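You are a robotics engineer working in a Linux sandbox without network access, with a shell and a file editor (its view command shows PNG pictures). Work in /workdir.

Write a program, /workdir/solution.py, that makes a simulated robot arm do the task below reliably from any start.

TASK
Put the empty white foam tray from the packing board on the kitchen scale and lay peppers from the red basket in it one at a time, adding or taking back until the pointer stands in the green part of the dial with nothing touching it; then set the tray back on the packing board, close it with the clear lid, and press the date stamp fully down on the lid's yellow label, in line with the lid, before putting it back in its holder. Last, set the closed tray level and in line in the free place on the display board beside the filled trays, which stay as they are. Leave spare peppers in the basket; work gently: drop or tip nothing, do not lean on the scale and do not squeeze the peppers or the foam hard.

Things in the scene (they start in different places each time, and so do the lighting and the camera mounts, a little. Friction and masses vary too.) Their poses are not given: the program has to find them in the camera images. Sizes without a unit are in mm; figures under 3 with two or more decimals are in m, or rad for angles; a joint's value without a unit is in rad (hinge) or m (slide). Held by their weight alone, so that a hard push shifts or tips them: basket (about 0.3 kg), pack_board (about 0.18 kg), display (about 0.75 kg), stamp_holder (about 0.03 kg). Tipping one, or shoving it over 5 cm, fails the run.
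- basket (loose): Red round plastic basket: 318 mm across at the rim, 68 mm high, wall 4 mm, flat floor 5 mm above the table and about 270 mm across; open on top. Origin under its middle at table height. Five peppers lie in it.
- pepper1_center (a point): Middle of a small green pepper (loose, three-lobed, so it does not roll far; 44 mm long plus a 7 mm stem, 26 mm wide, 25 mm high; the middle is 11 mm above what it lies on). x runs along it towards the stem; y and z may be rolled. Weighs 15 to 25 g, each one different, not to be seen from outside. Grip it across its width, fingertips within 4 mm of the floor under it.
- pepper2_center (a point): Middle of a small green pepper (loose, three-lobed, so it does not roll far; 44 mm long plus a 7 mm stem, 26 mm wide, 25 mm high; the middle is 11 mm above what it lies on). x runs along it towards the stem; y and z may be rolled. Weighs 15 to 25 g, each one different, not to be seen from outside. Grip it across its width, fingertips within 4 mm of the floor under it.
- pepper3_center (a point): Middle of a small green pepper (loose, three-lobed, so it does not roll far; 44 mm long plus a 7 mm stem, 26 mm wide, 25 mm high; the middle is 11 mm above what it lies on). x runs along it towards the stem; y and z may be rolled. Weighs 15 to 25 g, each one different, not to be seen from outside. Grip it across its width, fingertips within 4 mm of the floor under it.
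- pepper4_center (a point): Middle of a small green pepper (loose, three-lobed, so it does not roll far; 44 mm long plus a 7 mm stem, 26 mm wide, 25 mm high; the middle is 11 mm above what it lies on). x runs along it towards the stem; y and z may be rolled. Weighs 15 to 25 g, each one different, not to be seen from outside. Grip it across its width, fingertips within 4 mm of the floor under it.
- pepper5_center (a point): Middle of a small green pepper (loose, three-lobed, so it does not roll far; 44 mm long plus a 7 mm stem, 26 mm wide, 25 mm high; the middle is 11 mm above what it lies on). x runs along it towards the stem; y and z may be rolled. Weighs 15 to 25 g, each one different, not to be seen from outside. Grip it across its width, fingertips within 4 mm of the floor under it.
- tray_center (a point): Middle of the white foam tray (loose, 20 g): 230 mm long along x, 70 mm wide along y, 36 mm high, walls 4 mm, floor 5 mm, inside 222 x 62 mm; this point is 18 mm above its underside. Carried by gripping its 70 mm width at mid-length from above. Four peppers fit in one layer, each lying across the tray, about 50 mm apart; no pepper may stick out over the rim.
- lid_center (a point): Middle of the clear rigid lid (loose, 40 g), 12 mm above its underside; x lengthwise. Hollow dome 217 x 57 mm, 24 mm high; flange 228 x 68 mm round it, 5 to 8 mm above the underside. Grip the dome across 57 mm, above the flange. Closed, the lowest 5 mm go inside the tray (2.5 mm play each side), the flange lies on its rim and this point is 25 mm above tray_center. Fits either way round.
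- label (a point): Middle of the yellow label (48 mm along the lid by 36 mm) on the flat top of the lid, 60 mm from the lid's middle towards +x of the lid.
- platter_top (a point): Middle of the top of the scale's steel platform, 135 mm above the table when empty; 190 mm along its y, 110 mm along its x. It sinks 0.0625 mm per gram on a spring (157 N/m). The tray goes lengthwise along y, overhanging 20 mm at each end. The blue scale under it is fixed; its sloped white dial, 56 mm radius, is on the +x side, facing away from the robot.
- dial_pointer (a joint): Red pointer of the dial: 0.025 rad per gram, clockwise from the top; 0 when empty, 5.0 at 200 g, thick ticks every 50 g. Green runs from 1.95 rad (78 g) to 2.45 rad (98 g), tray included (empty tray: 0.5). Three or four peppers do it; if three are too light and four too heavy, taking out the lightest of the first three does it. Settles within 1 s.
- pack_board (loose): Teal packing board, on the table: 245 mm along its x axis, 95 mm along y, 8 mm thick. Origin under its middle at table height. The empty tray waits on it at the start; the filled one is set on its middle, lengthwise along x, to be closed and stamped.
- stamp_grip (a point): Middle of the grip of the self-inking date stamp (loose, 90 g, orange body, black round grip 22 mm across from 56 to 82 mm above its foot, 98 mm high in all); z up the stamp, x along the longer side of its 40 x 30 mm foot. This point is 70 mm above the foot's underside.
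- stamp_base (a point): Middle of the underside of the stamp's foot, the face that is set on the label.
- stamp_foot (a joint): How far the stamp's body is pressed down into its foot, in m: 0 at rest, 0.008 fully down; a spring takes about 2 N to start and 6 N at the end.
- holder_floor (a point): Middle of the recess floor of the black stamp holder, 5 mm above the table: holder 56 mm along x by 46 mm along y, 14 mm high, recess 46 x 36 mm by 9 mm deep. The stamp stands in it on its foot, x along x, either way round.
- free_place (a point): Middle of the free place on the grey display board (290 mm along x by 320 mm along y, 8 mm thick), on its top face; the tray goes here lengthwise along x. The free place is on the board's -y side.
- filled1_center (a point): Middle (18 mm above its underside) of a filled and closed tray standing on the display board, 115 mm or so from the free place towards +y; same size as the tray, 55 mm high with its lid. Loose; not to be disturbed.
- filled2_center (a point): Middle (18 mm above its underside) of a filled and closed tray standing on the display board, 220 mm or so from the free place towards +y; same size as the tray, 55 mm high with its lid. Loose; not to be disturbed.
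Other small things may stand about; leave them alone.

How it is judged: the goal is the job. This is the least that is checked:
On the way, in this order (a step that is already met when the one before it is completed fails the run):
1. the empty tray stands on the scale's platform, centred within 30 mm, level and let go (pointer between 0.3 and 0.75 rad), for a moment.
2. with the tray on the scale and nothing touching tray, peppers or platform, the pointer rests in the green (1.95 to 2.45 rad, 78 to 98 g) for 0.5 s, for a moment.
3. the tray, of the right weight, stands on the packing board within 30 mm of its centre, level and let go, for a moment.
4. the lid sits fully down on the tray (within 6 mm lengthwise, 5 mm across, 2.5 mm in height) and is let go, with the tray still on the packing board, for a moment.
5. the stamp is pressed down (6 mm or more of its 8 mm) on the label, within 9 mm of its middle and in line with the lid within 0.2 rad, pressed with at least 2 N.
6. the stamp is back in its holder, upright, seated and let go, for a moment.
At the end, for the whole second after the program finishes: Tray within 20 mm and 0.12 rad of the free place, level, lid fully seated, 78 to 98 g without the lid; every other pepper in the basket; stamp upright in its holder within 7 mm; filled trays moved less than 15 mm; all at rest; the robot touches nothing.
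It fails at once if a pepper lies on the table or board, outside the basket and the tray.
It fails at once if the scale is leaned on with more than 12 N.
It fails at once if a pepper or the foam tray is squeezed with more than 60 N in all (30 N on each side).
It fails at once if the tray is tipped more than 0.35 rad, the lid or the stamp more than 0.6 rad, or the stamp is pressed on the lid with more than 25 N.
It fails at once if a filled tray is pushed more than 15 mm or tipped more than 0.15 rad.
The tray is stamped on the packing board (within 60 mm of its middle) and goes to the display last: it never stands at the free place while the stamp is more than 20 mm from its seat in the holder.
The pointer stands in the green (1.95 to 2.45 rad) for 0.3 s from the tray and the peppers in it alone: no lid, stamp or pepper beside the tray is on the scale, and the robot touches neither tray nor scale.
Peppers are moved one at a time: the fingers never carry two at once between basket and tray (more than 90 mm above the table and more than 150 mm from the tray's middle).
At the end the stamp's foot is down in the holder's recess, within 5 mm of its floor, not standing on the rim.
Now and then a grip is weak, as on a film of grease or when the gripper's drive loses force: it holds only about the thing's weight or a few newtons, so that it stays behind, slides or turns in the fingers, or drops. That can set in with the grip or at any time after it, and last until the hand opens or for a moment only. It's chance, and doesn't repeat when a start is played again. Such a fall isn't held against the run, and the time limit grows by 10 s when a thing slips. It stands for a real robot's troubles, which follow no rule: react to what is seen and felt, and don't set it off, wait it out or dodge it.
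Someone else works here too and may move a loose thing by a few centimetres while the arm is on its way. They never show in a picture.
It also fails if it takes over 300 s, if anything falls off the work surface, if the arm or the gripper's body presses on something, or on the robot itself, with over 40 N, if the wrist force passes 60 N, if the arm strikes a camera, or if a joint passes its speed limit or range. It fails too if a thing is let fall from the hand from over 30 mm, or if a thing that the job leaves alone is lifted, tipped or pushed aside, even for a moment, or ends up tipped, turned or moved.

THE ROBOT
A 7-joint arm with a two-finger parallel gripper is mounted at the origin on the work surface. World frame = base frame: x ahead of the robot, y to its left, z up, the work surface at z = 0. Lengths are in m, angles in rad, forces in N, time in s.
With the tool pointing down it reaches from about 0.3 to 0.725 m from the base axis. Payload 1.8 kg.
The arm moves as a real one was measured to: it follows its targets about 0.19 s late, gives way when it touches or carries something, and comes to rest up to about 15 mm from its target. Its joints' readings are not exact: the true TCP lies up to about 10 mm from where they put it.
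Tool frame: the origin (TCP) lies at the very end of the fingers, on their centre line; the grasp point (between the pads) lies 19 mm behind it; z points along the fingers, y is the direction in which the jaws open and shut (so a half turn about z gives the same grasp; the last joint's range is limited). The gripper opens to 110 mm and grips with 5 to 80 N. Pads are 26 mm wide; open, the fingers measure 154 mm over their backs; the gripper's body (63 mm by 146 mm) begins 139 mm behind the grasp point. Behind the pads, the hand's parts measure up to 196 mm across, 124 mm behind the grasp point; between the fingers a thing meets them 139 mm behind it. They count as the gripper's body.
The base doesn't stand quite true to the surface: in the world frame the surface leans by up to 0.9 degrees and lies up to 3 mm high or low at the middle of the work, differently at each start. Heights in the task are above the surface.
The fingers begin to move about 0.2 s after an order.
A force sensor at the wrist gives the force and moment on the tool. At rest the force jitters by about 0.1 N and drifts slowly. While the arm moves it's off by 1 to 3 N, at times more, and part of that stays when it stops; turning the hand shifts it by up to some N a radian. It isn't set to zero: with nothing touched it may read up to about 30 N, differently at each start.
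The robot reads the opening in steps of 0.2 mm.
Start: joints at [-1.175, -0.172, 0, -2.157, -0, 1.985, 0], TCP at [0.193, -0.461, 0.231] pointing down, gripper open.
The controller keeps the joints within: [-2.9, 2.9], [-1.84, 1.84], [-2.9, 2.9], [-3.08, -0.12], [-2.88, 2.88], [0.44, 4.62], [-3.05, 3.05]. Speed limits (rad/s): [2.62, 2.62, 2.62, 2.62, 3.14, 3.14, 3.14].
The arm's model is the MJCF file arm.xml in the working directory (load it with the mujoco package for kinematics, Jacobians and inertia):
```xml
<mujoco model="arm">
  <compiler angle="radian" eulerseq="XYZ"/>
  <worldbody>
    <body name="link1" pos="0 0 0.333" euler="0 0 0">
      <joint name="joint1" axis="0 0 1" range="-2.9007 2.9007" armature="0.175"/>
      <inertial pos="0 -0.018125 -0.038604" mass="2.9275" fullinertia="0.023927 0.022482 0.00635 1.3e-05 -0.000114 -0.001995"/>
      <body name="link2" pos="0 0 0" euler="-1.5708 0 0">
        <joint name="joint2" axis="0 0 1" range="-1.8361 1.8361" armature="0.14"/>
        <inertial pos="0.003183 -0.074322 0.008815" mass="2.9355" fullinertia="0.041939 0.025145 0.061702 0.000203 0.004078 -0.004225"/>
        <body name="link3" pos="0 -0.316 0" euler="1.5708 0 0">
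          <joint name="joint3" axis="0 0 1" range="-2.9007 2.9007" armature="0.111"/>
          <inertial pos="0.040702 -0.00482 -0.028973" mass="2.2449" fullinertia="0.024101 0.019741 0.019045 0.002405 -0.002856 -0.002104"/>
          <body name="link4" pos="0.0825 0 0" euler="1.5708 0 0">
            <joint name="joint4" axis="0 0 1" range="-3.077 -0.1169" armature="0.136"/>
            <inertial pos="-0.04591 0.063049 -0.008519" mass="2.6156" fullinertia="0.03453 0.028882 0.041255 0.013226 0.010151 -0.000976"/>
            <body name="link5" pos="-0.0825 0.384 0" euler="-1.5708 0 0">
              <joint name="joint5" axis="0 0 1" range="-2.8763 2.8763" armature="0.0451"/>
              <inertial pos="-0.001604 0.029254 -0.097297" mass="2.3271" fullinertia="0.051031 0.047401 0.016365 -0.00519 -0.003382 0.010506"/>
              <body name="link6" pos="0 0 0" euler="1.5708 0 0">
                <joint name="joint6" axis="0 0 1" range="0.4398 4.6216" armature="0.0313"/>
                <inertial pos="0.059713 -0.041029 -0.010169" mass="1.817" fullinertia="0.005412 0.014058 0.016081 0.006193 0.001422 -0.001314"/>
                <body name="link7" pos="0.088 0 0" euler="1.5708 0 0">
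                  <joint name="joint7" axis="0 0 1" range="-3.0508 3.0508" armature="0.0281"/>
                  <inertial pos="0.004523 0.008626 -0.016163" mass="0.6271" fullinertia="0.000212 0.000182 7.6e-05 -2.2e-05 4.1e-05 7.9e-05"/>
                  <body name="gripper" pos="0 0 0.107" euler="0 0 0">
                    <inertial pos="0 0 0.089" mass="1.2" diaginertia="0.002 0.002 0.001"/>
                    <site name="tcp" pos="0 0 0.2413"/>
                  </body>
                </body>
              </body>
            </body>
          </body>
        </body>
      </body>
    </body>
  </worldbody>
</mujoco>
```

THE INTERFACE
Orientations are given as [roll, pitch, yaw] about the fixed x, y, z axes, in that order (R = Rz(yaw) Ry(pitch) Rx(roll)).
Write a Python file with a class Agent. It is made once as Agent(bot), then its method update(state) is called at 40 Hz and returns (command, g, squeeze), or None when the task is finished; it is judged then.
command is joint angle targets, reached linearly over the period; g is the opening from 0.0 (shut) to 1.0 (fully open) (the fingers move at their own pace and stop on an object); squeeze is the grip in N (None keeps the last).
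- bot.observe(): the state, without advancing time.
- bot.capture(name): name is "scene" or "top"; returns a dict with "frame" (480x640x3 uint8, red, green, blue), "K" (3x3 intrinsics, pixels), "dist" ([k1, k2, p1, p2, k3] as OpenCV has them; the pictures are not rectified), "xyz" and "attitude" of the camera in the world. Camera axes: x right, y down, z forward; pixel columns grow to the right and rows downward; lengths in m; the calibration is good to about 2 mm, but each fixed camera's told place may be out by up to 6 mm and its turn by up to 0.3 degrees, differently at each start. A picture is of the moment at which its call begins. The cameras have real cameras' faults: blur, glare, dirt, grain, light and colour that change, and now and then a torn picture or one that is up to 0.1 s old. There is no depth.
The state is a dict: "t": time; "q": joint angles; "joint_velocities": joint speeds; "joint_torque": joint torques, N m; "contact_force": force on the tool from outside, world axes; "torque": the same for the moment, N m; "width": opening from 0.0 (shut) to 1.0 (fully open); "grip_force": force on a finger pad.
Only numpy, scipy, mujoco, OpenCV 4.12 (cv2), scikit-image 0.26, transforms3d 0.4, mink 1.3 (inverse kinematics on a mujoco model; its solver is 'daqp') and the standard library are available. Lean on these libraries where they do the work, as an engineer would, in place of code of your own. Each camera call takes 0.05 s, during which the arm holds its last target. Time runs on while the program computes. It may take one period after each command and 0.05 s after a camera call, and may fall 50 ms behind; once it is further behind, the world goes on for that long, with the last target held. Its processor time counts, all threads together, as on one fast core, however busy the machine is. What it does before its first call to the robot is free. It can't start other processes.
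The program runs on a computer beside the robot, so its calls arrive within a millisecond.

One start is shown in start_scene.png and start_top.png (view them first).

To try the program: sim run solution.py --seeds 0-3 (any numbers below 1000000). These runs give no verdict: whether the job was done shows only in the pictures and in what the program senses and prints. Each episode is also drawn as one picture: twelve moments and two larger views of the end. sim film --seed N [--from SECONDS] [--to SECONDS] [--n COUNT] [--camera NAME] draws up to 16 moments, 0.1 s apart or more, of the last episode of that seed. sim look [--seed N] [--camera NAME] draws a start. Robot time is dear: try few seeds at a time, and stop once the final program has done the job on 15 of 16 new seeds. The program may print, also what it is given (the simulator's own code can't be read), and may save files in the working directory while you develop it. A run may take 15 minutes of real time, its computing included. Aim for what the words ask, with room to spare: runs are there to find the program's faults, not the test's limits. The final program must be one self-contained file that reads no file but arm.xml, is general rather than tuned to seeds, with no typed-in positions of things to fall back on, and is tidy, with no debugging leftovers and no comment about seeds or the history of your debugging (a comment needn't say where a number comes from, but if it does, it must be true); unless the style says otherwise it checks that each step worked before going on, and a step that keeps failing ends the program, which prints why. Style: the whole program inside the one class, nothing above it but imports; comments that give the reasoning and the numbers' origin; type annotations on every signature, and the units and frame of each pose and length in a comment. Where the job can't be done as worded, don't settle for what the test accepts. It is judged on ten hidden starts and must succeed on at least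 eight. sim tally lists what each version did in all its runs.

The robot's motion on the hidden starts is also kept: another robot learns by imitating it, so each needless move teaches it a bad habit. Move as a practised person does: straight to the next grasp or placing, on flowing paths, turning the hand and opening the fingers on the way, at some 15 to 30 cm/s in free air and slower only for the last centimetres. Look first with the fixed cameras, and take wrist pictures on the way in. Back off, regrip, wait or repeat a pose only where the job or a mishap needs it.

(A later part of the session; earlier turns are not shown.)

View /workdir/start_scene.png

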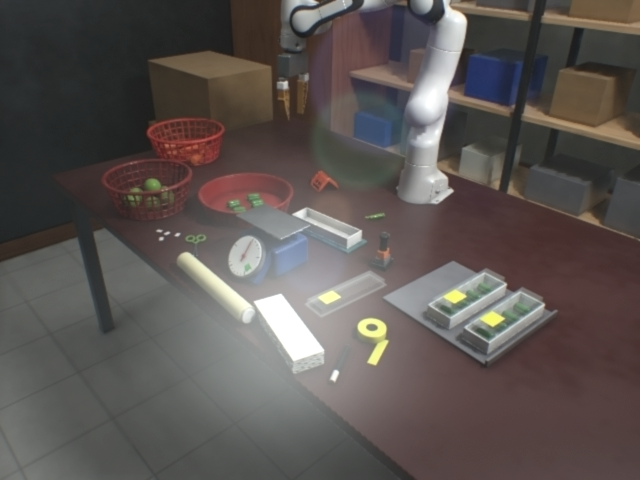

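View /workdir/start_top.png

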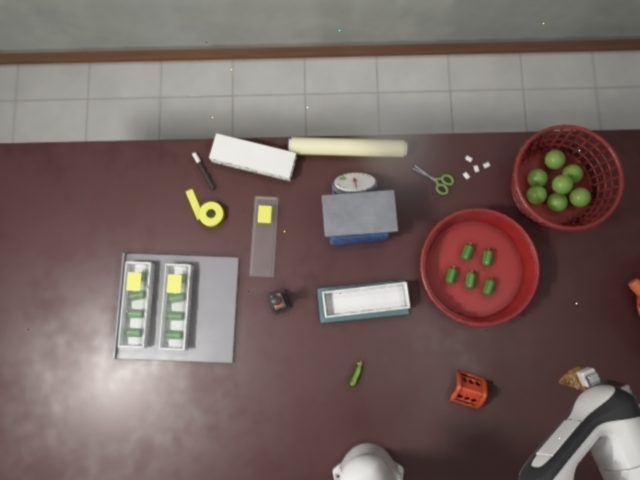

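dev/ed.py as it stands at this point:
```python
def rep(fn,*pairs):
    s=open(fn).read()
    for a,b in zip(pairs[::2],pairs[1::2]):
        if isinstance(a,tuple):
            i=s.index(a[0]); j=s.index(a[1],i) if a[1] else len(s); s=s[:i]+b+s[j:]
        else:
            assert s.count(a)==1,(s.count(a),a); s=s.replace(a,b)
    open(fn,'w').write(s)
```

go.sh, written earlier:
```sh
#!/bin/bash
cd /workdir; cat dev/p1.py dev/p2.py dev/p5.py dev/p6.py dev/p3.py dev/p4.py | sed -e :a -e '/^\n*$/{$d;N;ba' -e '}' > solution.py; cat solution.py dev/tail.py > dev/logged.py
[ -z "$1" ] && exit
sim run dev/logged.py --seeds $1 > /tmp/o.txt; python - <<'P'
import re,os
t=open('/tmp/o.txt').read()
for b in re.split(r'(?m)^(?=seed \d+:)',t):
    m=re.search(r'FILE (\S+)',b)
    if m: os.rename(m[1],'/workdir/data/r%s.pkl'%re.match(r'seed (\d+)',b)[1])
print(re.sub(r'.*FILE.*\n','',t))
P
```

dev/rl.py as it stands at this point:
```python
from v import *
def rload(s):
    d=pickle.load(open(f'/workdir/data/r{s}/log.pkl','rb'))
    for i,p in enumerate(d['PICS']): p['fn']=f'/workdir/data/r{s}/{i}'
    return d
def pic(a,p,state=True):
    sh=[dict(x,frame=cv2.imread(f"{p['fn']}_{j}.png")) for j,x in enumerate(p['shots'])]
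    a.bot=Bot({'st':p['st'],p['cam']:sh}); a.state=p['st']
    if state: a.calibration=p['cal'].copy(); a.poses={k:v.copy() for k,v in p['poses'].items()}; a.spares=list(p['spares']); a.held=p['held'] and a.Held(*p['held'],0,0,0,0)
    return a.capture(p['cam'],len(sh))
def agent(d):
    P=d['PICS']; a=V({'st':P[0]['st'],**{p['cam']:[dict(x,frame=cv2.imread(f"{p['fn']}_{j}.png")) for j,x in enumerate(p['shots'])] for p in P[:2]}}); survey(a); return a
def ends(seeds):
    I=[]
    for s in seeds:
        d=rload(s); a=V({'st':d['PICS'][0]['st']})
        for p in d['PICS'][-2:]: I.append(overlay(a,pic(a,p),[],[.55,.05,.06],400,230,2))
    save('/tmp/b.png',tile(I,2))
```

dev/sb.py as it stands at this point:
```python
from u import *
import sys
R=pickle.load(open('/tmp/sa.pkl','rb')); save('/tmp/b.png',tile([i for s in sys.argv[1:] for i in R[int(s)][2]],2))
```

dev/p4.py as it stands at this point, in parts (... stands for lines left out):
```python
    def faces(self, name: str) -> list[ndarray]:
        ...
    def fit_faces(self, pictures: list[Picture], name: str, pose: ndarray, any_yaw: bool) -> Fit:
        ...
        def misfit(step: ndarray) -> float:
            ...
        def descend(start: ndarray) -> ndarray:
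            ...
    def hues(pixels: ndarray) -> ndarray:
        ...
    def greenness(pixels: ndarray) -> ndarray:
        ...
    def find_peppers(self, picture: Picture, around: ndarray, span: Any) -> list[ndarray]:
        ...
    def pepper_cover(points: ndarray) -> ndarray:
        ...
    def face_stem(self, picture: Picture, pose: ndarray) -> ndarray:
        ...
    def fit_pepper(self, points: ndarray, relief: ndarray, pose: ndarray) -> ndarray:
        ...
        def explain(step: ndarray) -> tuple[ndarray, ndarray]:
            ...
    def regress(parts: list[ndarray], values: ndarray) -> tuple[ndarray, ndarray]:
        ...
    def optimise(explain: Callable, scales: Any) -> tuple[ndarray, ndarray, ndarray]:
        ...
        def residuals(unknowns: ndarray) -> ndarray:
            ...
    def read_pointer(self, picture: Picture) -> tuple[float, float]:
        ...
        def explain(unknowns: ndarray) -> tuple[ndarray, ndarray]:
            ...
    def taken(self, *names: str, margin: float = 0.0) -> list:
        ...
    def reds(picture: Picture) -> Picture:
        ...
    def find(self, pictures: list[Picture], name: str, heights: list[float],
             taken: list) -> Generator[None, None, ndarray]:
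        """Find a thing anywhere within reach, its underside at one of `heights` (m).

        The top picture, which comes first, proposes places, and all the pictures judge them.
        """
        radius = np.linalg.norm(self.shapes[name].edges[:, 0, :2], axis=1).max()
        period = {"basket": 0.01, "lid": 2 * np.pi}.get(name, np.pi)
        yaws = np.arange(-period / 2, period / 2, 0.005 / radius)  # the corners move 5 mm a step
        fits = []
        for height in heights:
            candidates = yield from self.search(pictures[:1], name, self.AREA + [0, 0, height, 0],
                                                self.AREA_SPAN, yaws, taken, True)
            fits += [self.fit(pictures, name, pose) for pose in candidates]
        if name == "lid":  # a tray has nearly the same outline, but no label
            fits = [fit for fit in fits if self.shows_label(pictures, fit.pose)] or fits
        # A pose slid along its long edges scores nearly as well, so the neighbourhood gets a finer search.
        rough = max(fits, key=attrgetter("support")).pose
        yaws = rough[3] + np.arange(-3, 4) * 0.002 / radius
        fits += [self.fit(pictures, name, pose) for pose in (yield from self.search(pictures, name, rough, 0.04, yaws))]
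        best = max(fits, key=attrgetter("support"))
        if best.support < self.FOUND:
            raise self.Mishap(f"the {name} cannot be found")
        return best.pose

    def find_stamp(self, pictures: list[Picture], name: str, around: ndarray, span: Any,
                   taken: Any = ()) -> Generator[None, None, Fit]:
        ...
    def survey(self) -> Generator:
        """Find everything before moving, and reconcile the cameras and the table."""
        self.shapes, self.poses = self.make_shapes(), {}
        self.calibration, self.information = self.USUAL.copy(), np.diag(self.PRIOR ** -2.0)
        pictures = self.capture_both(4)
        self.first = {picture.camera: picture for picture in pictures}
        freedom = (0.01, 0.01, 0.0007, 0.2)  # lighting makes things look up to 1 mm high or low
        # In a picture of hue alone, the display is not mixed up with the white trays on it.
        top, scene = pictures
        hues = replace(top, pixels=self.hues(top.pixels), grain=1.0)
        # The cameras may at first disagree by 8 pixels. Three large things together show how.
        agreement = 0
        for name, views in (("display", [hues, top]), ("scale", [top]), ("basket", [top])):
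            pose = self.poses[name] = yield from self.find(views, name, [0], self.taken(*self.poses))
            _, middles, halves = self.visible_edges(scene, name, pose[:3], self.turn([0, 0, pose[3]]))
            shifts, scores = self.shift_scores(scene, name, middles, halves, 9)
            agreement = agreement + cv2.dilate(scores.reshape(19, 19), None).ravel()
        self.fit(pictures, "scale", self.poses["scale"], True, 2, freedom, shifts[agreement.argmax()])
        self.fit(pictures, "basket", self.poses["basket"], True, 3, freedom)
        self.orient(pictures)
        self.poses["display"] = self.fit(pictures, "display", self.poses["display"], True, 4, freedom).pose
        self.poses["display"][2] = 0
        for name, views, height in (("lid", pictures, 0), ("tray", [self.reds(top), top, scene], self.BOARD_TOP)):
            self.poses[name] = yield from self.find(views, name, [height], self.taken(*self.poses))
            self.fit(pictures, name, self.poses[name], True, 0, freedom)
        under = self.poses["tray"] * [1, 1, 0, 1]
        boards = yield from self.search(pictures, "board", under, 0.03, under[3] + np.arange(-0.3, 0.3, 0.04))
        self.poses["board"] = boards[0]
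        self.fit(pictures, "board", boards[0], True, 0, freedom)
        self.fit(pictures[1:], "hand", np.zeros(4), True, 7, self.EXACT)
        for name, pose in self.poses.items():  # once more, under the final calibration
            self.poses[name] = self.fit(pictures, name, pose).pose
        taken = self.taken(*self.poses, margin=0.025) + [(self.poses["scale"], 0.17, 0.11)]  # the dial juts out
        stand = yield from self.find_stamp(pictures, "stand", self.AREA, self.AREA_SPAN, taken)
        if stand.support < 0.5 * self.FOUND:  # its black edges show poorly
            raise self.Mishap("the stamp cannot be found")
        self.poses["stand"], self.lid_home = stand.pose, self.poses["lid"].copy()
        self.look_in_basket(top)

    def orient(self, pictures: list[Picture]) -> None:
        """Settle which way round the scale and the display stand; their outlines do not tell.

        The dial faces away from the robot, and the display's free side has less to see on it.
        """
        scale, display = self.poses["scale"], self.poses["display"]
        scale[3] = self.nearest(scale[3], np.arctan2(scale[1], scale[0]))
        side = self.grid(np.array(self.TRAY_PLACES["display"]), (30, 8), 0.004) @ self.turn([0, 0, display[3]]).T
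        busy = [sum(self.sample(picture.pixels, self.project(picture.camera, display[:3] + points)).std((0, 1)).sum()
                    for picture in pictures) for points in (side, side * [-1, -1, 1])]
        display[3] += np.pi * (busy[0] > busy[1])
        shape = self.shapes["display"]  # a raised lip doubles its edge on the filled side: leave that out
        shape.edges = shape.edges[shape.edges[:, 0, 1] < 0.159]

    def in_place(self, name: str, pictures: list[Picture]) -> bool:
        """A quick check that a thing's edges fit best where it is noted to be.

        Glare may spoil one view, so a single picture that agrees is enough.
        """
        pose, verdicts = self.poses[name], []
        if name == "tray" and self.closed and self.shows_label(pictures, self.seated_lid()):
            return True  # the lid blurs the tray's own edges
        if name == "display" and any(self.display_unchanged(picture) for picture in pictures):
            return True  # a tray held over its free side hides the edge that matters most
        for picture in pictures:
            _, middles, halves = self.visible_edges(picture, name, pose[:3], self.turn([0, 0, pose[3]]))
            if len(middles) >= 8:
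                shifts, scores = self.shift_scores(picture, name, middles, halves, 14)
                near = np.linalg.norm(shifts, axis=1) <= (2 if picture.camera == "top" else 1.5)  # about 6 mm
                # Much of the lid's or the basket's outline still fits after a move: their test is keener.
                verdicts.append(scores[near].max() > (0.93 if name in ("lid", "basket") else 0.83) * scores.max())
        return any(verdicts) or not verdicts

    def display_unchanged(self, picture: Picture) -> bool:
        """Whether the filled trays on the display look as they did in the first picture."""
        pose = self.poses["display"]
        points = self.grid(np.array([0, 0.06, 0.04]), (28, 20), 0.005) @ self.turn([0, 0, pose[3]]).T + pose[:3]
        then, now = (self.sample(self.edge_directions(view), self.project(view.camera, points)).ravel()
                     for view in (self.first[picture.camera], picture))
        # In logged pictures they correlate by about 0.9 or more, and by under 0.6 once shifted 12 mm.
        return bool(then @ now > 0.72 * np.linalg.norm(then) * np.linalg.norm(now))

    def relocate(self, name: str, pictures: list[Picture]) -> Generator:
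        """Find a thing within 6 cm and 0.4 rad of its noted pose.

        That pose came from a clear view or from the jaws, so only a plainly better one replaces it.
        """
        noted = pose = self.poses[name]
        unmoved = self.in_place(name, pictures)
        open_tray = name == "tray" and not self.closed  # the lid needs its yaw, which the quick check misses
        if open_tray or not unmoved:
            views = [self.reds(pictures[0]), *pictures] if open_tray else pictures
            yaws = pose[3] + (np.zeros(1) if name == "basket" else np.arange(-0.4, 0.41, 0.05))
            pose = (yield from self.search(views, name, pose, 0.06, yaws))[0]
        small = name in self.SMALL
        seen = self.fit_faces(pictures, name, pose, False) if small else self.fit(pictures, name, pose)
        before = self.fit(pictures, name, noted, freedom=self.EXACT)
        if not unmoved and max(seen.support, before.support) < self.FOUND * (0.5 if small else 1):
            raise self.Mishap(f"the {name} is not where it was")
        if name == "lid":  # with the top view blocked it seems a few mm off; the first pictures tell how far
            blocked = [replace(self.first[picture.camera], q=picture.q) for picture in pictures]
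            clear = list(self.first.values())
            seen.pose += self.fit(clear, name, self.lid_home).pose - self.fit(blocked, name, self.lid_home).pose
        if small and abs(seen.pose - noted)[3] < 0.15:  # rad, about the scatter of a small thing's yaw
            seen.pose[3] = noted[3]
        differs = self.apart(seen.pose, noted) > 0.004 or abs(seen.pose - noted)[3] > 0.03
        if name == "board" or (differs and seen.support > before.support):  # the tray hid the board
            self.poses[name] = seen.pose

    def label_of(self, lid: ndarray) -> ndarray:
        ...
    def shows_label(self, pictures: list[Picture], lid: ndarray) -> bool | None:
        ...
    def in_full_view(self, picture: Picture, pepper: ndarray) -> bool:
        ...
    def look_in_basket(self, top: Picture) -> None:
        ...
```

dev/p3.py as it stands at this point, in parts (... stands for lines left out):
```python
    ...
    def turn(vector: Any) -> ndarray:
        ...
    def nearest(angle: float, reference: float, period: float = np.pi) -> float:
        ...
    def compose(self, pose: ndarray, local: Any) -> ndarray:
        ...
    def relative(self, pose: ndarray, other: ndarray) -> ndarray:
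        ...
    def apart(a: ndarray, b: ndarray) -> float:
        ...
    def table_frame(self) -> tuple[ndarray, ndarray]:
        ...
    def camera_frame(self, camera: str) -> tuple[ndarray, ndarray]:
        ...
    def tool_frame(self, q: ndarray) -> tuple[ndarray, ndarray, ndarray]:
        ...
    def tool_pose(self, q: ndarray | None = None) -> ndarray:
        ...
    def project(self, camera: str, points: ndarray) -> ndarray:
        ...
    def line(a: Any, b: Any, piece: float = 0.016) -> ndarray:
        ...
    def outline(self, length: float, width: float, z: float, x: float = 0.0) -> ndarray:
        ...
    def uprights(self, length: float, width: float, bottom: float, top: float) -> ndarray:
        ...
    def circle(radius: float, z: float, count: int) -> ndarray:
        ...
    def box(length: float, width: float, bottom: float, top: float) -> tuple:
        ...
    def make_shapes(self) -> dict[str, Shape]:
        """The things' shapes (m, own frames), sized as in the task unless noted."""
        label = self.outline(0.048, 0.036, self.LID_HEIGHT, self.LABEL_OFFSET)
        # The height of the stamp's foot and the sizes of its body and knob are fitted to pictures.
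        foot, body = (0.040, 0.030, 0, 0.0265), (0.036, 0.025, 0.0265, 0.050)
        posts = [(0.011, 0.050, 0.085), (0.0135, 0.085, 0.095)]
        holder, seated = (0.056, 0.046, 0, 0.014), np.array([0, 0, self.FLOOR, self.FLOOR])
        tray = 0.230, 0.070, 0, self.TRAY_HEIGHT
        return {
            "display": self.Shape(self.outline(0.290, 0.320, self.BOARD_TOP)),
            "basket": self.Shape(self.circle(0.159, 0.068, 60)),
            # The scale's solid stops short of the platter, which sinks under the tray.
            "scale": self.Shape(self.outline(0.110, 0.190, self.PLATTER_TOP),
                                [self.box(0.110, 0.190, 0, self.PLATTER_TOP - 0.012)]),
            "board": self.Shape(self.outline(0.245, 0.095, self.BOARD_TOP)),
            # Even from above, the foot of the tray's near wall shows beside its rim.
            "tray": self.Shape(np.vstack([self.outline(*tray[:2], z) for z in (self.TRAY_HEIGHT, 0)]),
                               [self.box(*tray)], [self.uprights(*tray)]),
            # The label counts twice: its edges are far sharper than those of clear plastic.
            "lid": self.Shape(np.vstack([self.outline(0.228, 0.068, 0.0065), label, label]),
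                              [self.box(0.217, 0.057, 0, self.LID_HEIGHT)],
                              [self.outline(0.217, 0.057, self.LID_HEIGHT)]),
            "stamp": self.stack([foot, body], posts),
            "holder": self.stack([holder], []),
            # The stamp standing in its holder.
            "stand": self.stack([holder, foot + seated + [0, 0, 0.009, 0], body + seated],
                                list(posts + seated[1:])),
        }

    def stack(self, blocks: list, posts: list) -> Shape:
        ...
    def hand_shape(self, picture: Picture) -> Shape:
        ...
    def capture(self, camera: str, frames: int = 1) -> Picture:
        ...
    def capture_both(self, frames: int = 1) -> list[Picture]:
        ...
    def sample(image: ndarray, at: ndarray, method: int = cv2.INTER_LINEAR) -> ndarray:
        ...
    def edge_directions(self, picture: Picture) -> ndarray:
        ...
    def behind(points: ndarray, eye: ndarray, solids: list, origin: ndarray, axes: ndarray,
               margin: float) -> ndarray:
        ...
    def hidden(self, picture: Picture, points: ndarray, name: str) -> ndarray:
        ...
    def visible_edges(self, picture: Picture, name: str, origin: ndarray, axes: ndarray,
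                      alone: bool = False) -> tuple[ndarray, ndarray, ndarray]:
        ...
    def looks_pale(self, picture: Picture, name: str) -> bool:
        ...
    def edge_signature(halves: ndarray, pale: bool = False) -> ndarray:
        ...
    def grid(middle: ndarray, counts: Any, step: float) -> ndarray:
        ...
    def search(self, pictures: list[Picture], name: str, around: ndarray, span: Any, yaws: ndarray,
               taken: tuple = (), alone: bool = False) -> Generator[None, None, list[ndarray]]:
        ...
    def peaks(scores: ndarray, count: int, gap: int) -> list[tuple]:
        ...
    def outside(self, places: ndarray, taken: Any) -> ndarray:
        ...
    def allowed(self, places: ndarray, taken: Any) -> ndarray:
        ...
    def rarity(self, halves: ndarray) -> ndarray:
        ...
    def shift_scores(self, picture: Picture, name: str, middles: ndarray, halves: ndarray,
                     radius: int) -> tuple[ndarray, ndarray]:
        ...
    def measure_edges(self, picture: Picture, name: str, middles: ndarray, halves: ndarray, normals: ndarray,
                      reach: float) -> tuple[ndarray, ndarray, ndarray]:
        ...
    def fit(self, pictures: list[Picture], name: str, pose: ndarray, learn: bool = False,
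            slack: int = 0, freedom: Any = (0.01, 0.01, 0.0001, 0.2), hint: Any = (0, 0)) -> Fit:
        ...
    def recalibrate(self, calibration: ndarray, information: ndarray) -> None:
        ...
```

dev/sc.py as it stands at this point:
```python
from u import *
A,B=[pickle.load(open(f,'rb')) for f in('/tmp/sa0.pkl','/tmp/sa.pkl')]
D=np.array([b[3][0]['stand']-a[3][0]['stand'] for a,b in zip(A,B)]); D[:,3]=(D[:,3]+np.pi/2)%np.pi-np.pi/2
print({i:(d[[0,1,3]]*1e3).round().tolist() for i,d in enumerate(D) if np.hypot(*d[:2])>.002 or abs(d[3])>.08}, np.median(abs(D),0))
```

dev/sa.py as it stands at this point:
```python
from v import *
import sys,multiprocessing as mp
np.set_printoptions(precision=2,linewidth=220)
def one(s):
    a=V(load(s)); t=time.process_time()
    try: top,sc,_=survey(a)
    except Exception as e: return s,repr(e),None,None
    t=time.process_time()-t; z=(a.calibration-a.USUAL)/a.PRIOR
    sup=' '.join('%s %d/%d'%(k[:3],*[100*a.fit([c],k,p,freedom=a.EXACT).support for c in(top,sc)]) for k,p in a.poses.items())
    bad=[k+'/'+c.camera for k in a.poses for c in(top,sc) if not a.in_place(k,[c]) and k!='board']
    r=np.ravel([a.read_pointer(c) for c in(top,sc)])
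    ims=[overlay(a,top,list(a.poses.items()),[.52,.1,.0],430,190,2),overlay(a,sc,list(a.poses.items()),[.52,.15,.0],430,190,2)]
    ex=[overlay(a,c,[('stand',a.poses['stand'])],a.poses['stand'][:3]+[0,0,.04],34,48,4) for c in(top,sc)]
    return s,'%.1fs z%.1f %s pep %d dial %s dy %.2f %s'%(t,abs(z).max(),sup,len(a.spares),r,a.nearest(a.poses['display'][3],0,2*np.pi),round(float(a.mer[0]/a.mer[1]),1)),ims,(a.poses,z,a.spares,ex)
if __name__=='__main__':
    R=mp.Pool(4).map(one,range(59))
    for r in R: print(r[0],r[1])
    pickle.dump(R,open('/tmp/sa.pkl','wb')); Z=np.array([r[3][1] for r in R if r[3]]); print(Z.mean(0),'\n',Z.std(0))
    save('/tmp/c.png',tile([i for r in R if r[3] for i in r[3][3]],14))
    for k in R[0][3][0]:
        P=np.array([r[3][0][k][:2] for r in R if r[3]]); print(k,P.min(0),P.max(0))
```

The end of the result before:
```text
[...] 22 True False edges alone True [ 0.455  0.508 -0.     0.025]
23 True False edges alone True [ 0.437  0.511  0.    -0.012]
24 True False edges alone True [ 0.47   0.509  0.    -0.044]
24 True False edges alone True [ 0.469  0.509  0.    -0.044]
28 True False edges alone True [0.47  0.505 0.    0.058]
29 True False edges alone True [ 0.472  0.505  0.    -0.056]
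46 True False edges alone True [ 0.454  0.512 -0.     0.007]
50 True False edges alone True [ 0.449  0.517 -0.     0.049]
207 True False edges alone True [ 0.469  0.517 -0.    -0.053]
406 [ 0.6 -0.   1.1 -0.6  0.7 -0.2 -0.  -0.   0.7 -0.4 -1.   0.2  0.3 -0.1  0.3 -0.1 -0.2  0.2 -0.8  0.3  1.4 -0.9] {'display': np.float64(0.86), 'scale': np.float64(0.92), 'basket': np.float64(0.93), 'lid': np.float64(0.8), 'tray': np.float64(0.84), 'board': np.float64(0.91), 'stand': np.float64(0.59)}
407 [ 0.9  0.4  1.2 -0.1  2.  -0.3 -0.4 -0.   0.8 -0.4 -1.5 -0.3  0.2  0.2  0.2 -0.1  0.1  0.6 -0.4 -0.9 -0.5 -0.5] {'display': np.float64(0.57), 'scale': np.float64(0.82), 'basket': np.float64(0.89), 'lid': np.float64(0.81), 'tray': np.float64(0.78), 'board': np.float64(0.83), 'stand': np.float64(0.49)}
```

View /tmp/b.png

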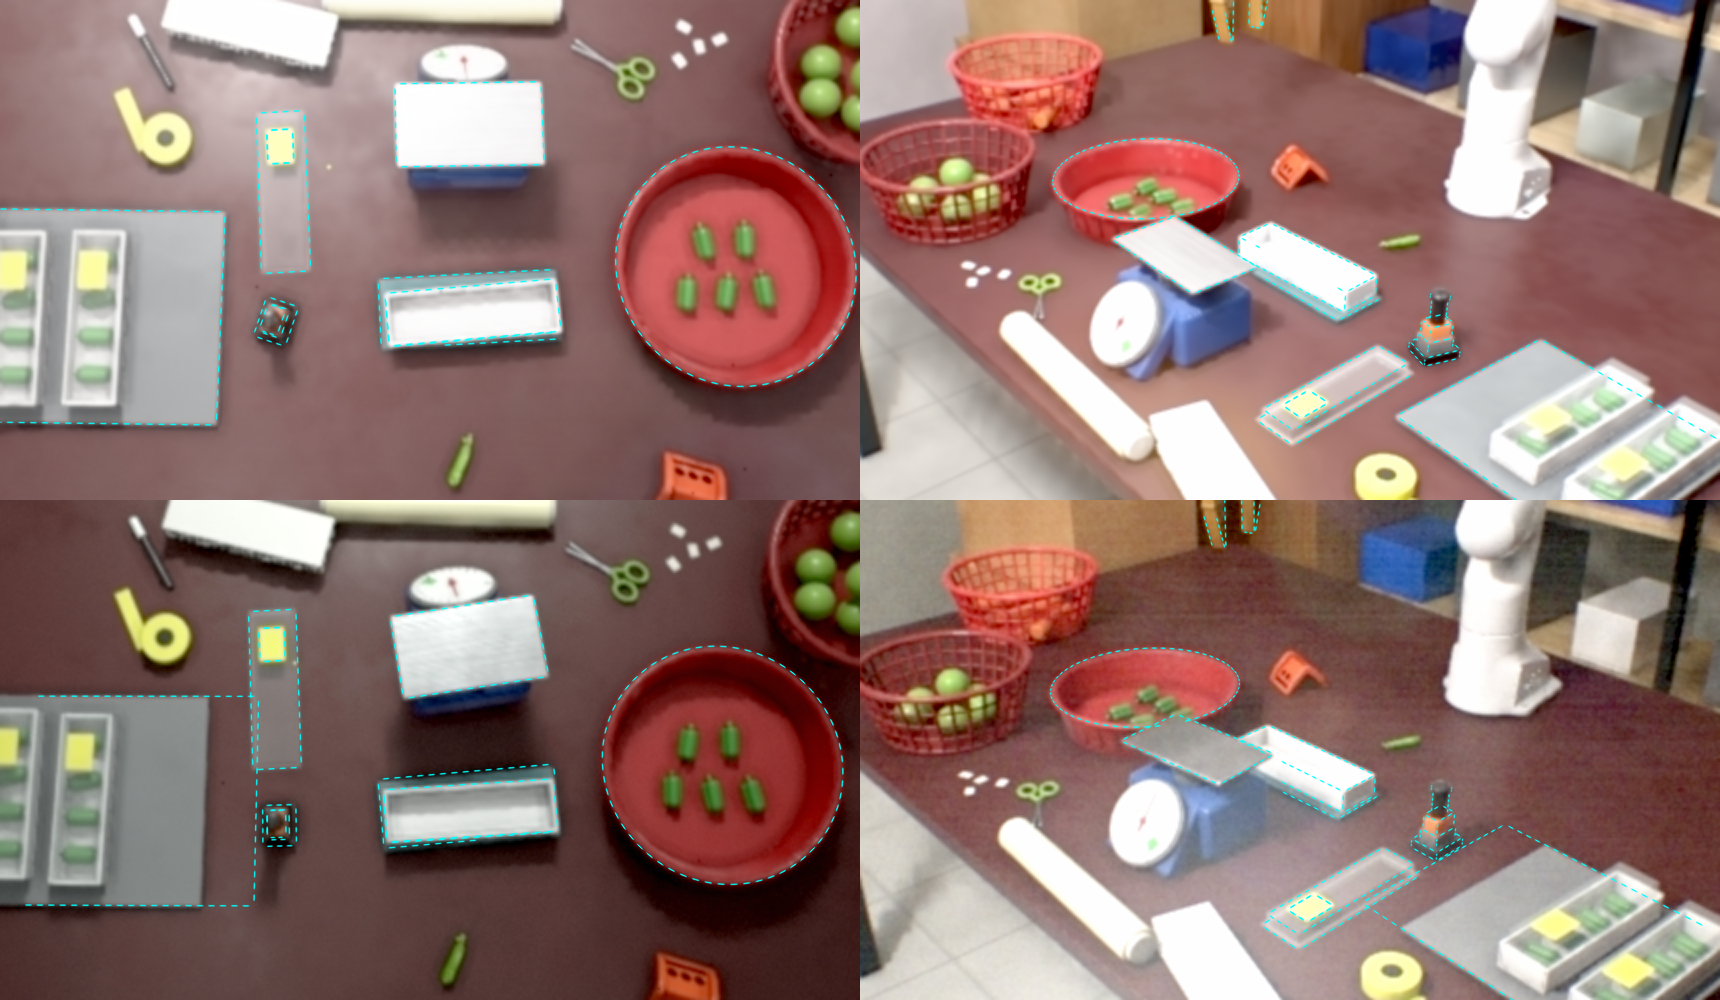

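```bash
cd /workdir/dev && export OMP_NUM_THREADS=1 && python - <<'E'
from rl import *
import multiprocessing as mp
n=62
for s,i in((406,0),(407,0)):
    P=rload(s)['PICS']; pickle.dump({'st':P[0]['st'],**{p['cam']:[dict(x,frame=cv2.imread(f"{p['fn']}_{j}.png")) for j,x in enumerate(p['shots'])] for p in P[i:i+2]}},open(f'../data/s{n}.pkl','wb')); n+=1
class W(V):
    def fit(s,p,n,*a,**k):
        r=V.fit(s,p,n,*a,**k)
        if s.on: s.F.setdefault(n,[]).append(r)
        return r
    def find(s,*a):
        s.on=1; r=yield from V.find(s,*a); s.on=0; return r
def one(s):
    a=W(load(s)); a.F={}; survey(a); o={}
    if s==63: print([(f.pose,round(f.support,2)) for f in a.F['display']])
    for n,F in a.F.items():
        b=max(F,key=lambda f:f.support); o[n]=b.support-max([f.support for f in F if a.apart(f.pose,b.pose)>.006]+[0])
    return o
R=mp.Pool(4).map(one,range(64))
for n in R[0]: print(n,sorted((round(float(r[n]),2),i) for i,r in enumerate(R))[:7])
d=rload(406); a=V({'st':d['PICS'][0]['st']}); c=pic(a,d['PICS'][-1]); fp=a.compose(a.poses['display'],a.TRAY_PLACES['display'])
I=[overlay(a,c,[('tray',fp)],a.poses['display'][:3],180,130,3)]
for f in('134','144'): I.append(cv2.resize(cv2.imread(f'/workdir/pics/film_{f}_406.png')[860:1055,900:1170,::-1],(540,390),interpolation=cv2.INTER_CUBIC))
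a=V(load(63)); t,_,_=survey(a); I+=[overlay(a,x,[],[.47,.5,0],180,130,3) for x in(t,replace(t,pixels=a.hues(t.pixels)))]
save('/tmp/b.png',tile(I,3))
E
```

View /tmp/b.png

```text
[(array([ 0.481,  0.517, -0.   , -0.024]), np.float64(0.57)), (array([ 0.48 ,  0.448,  0.   , -0.021]), np.float64(0.62)), (array([ 0.482,  0.556, -0.   , -0.025]), np.float64(0.52)), (array([ 0.478,  0.409,  0.   , -0.029]), np.float64(0.53)), (array([ 0.474,  0.451,  0.   , -0.018]), np.float64(0.63)), (array([ 0.478,  0.409,  0.   , -0.029]), np.float64(0.53)), (array([ 0.48 ,  0.448,  0.   , -0.021]), np.float64(0.62)), (array([ 0.481,  0.489,  0.   , -0.023]), np.float64(0.52))]
display [(0.0, 1), (0.0, 2), (0.0, 8), (0.0, 17), (0.0, 19), (0.0, 22), (0.0, 24)]
scale [(0.0, 0), (0.0, 1), (0.0, 2), (0.0, 9), (0.0, 17), (0.0, 21), (0.0, 24)]
basket [(0.0, 1), (0.0, 2), (0.0, 17), (0.0, 21), (0.0, 24), (0.0, 26), (0.0, 27)]
lid [(0.0, 4), (0.14, 5), (0.16, 17), (0.16, 55), (0.17, 12), (0.18, 56), (0.19, 0)]
tray [(0.0, 53), (0.08, 6), (0.08, 13), (0.08, 46), (0.09, 34), (0.09, 40), (0.09, 48)]
```

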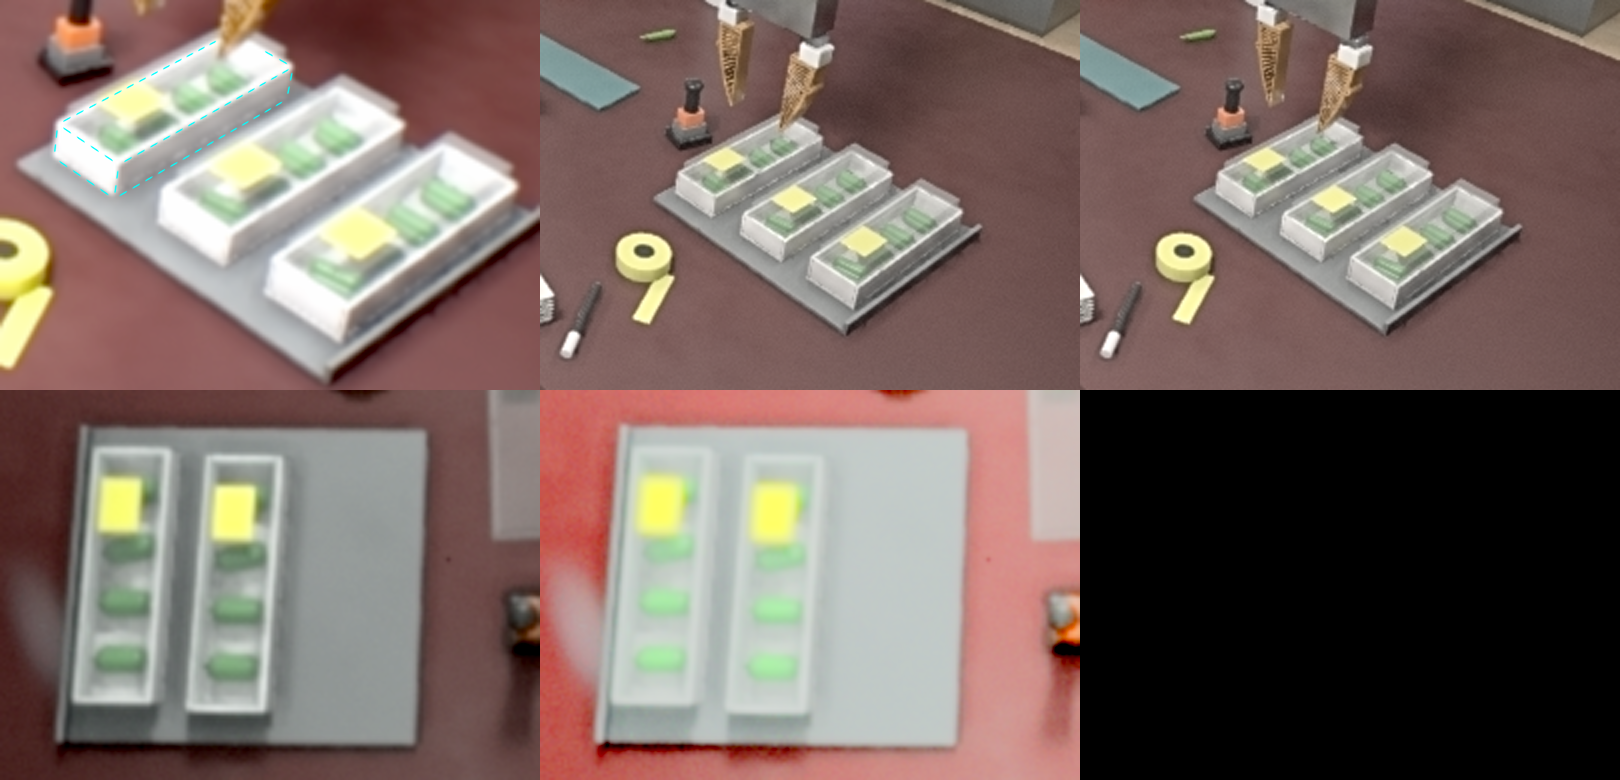

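```bash
cd /workdir/dev && export OMP_NUM_THREADS=1 && cat > dm.py <<'E'
from rl import *
import multiprocessing as mp
def one(s):
    b=V(load(s)); a=V(load(s)); top=a.capture('top',4); hues=replace(top,pixels=a.hues(top.pixels),grain=1.0); o=[]
    r=.216
    for lip in(.008,.016,.022,.028):
        a.shapes=a.make_shapes(); e=a.shapes['display'].edges; e[e[:,0,1]>.159,0,2]=lip
        C=run(a.search([hues],'display',a.AREA,a.AREA_SPAN,np.arange(-np.pi,np.pi,.005/r),[],True))
        F=[a.fit([hues,top],'display',p) for p in C]; p=max(F,key=lambda f:f.support).pose
        F+=[a.fit([hues,top],'display',p) for p in run(a.search([hues,top],'display',p,.04,p[3]+np.arange(-3,4)*.002/r))]
        b=max(F,key=lambda f:f.support)
        o.append((b.support,b.support-max(f.support for f in F if a.apart(f.pose,b.pose)>.012),b.pose[1],np.cos(b.pose[3]),a.apart(C[0],b.pose)))
    return o
R=np.array(mp.Pool(4).map(one,range(64)))
for k in range(4): print('sup',R[:,k,0].mean().round(2),R[:,k,0].min().round(2),'margins',np.sort(R[:,k,1])[:6],'y',R[:,k,2].min().round(3),R[:,k,2].max().round(3),'flipped',(R[:,k,3]<0).sum(),'first off',R[:,k,4].max().round(3))
E
python dm.py
```

```text
sup 0.73 0.56 margins [0.026 0.054 0.081 0.1   0.112 0.127] y 0.448 0.532 flipped 33 first off 0.068
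sup 0.65 0.48 margins [0.    0.001 0.002 0.003 0.004 0.004] y 0.369 0.533 flipped 25 first off 0.138
sup 0.72 0.47 margins [0.002 0.01  0.016 0.016 0.016 0.026] y 0.378 0.534 flipped 26 first off 0.133
sup 0.82 0.47 margins [0.004 0.015 0.062 0.062 0.066 0.076] y -0.046 0.533 flipped 22 first off 0.63
```

```bash
cd /workdir/dev && export OMP_NUM_THREADS=1 && sed -i "s/for lip in(.008,.016,.022,.028):/for lip in(0,):/; s/e\[e\[:,0,1\]>.159,0,2\]=lip/a.shapes['display'].edges=e[e[:,0,1]<.159]/; s/range(4): print/range(1): print/; s/b.pose)>.012/b.pose)>.02/" dm.py && python dm.py
```

```text
sup 0.89 0.75 margins [0.156 0.157 0.171 0.179 0.181 0.188] y 0.5 0.536 flipped 20 first off 0.013
```

```bash
cd /workdir/dev && export OMP_NUM_THREADS=1 && cp /tmp/sa.pkl /tmp/sa0.pkl && python - <<'E'
from ed import rep
rep('p4.py','''        if name == "display" and any(self.display_unchanged(picture) for picture in pictures):
            return True  # a tray held over its free side hides the edge that matters most
''','',('    def display_unchanged','    def relocate(self'),'',
('''        # The cameras may at first disagree''','''            _, middles, halves = self.visible_edges(scene, name'''),
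'''        for name, views in (("display", [hues, top]), ("scale", [top]), ("basket", [top])):
            self.poses[name] = yield from self.find(views, name, [0], self.taken(*self.poses))
        self.orient(pictures)
        pose = self.poses["display"]  # if it was found the wrong way round, it is now a centimetre off
        self.poses["display"] = (yield from self.search([hues, top], "display", pose, 0.03, pose[3:]))[0]
        # The cameras may at first disagree by 8 pixels. These three large things together show how.
        agreement = 0
        for name, pose in self.poses.items():
''','''True, 3, freedom)
        self.orient(pictures)
''','''True, 3, freedom)
''','''        shape = self.shapes["display"]  # a raised lip doubles its edge on the filled side: leave that out
        shape.edges = shape.edges[shape.edges[:, 0, 1] < 0.159]
''','','{"basket": 0.01, "lid": 2 * np.pi}','{"basket": 0.01, "lid": 2 * np.pi, "display": 2 * np.pi}')
rep('p3.py','''        return {
            "display": self.Shape(self.outline(0.290, 0.320, self.BOARD_TOP)),
''','''        display = self.outline(0.290, 0.320, self.BOARD_TOP)
        return {
            # A raised lip and a filled tray crowd the display's +y edge, so that one is left out.
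            "display": self.Shape(display[display[:, 0, 1] < 0.159]),
''')
E
sed -i 's/range(59)/range(64)/' sa.py; ./go.sh; python sa.py | tail -17 | cut -c1-180; python - <<'E'
import pickle,numpy as np
A,B=[pickle.load(open(f,'rb')) for f in('/tmp/sa0.pkl','/tmp/sa.pkl')]
print('failed',[b[0] for b in B if not b[3]],'flipped',[b[0] for b in B if np.cos(b[3][0]['display'][3])<.99],'zmax',max(abs(b[3][1]).max() for b in B))
for a,b in zip(A,B):
    for k in a[3][0]:
        e=a[3][0][k]-b[3][0][k]; e[3]=np.sin(e[3])*(k!='basket')
        if np.hypot(*e[:2])>.0015 or abs(e[3])>.08: print(a[0],k,e.round(4))
E
```

```text
unused {'CREEP', 'Grip'}
56 2.4s z1.7 dis 93/85 sca 89/82 bas 95/86 lid 61/75 tra 81/62 boa 61/56 sta 38/57 pep 5 dial [-0.31  0.34 -0.44  0.33] dy 0.01 9.1
57 2.3s z1.3 dis 92/0 sca 94/75 bas 90/63 lid 82/19 tra 91/51 boa 77/48 sta 43/50 pep 5 dial [ 0.06  0.2  -0.1   0.15] dy -0.05 3.6
58 2.4s z1.9 dis 93/86 sca 95/91 bas 93/84 lid 88/71 tra 93/72 boa 64/54 sta 29/67 pep 5 dial [-0.04  0.16  0.     inf] dy -0.05 7.7
59 2.2s z1.5 dis 89/84 sca 94/82 bas 79/80 lid 87/91 tra 86/82 boa 44/22 sta 28/27 pep 5 dial [-0.24  0.3  -0.42  0.24] dy -0.00 2.8
60 2.4s z1.5 dis 89/82 sca 94/83 bas 80/81 lid 89/91 tra 85/83 boa 46/15 sta 34/29 pep 5 dial [-0.39  0.28 -0.42  0.25] dy 0.00 2.9
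61 2.3s z1.5 dis 92/85 sca 88/76 bas 93/85 lid 93/87 tra 92/73 boa 62/43 sta 39/49 pep 5 dial [0.14 0.21 0.7  0.2 ] dy -0.06 5.4
62 2.4s z1.5 dis 89/83 sca 90/93 bas 95/89 lid 83/76 tra 92/76 boa 66/61 sta 43/63 pep 5 dial [-0.29  0.22  0.     inf] dy -0.04 27.8
63 2.2s z1.9 dis 93/83 sca 91/72 bas 93/86 lid 90/74 tra 88/69 boa 68/47 sta 30/55 pep 5 dial [0.16 0.26 0.    inf] dy -0.03 15.2
[ 0.71 -0.05  0.47 -0.22  0.57 -0.11 -0.23  0.09  0.39 -0.4  -0.47  0.02  0.02  0.17 -0.04 -0.29  0.28  0.02 -0.29 -0.32  0.29 -0.1 ] 
 [0.56 0.49 0.62 0.59 0.63 0.93 0.66 0.69 0.53 0.59 0.65 0.64 0.36 0.39 0.33 0.39 0.59 0.48 0.67 0.86 1.03 0.72]
display [0.42 0.5 ] [0.48 0.52]
scale [ 0.64 -0.01] [0.69 0.05]
basket [ 0.49 -0.35] [ 0.55 -0.3 ]
lid [0.42 0.23] [0.63 0.29]
tray [ 0.44 -0.01] [0.46 0.04]
board [ 0.44 -0.01] [0.46 0.04]
stand [0.42 0.23] [0.63 0.28]
failed [] flipped [] zmax 2.957113828065775
43 display [ 0.0015  0.0004  0.     -0.0006]
43 stand [ 0.0017  0.0017 -0.      0.0086]
46 scale [-0.0001 -0.0029  0.     -0.0038]
46 basket [-0.0016 -0.0038  0.     -0.    ]
46 lid [ 0.0002 -0.0016 -0.     -0.0021]
46 tray [-0.0007 -0.0022  0.     -0.0029]
46 board [-0.0007 -0.002  -0.     -0.0031]
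49 stand [-0.0017 -0.0009 -0.      0.0193]
```

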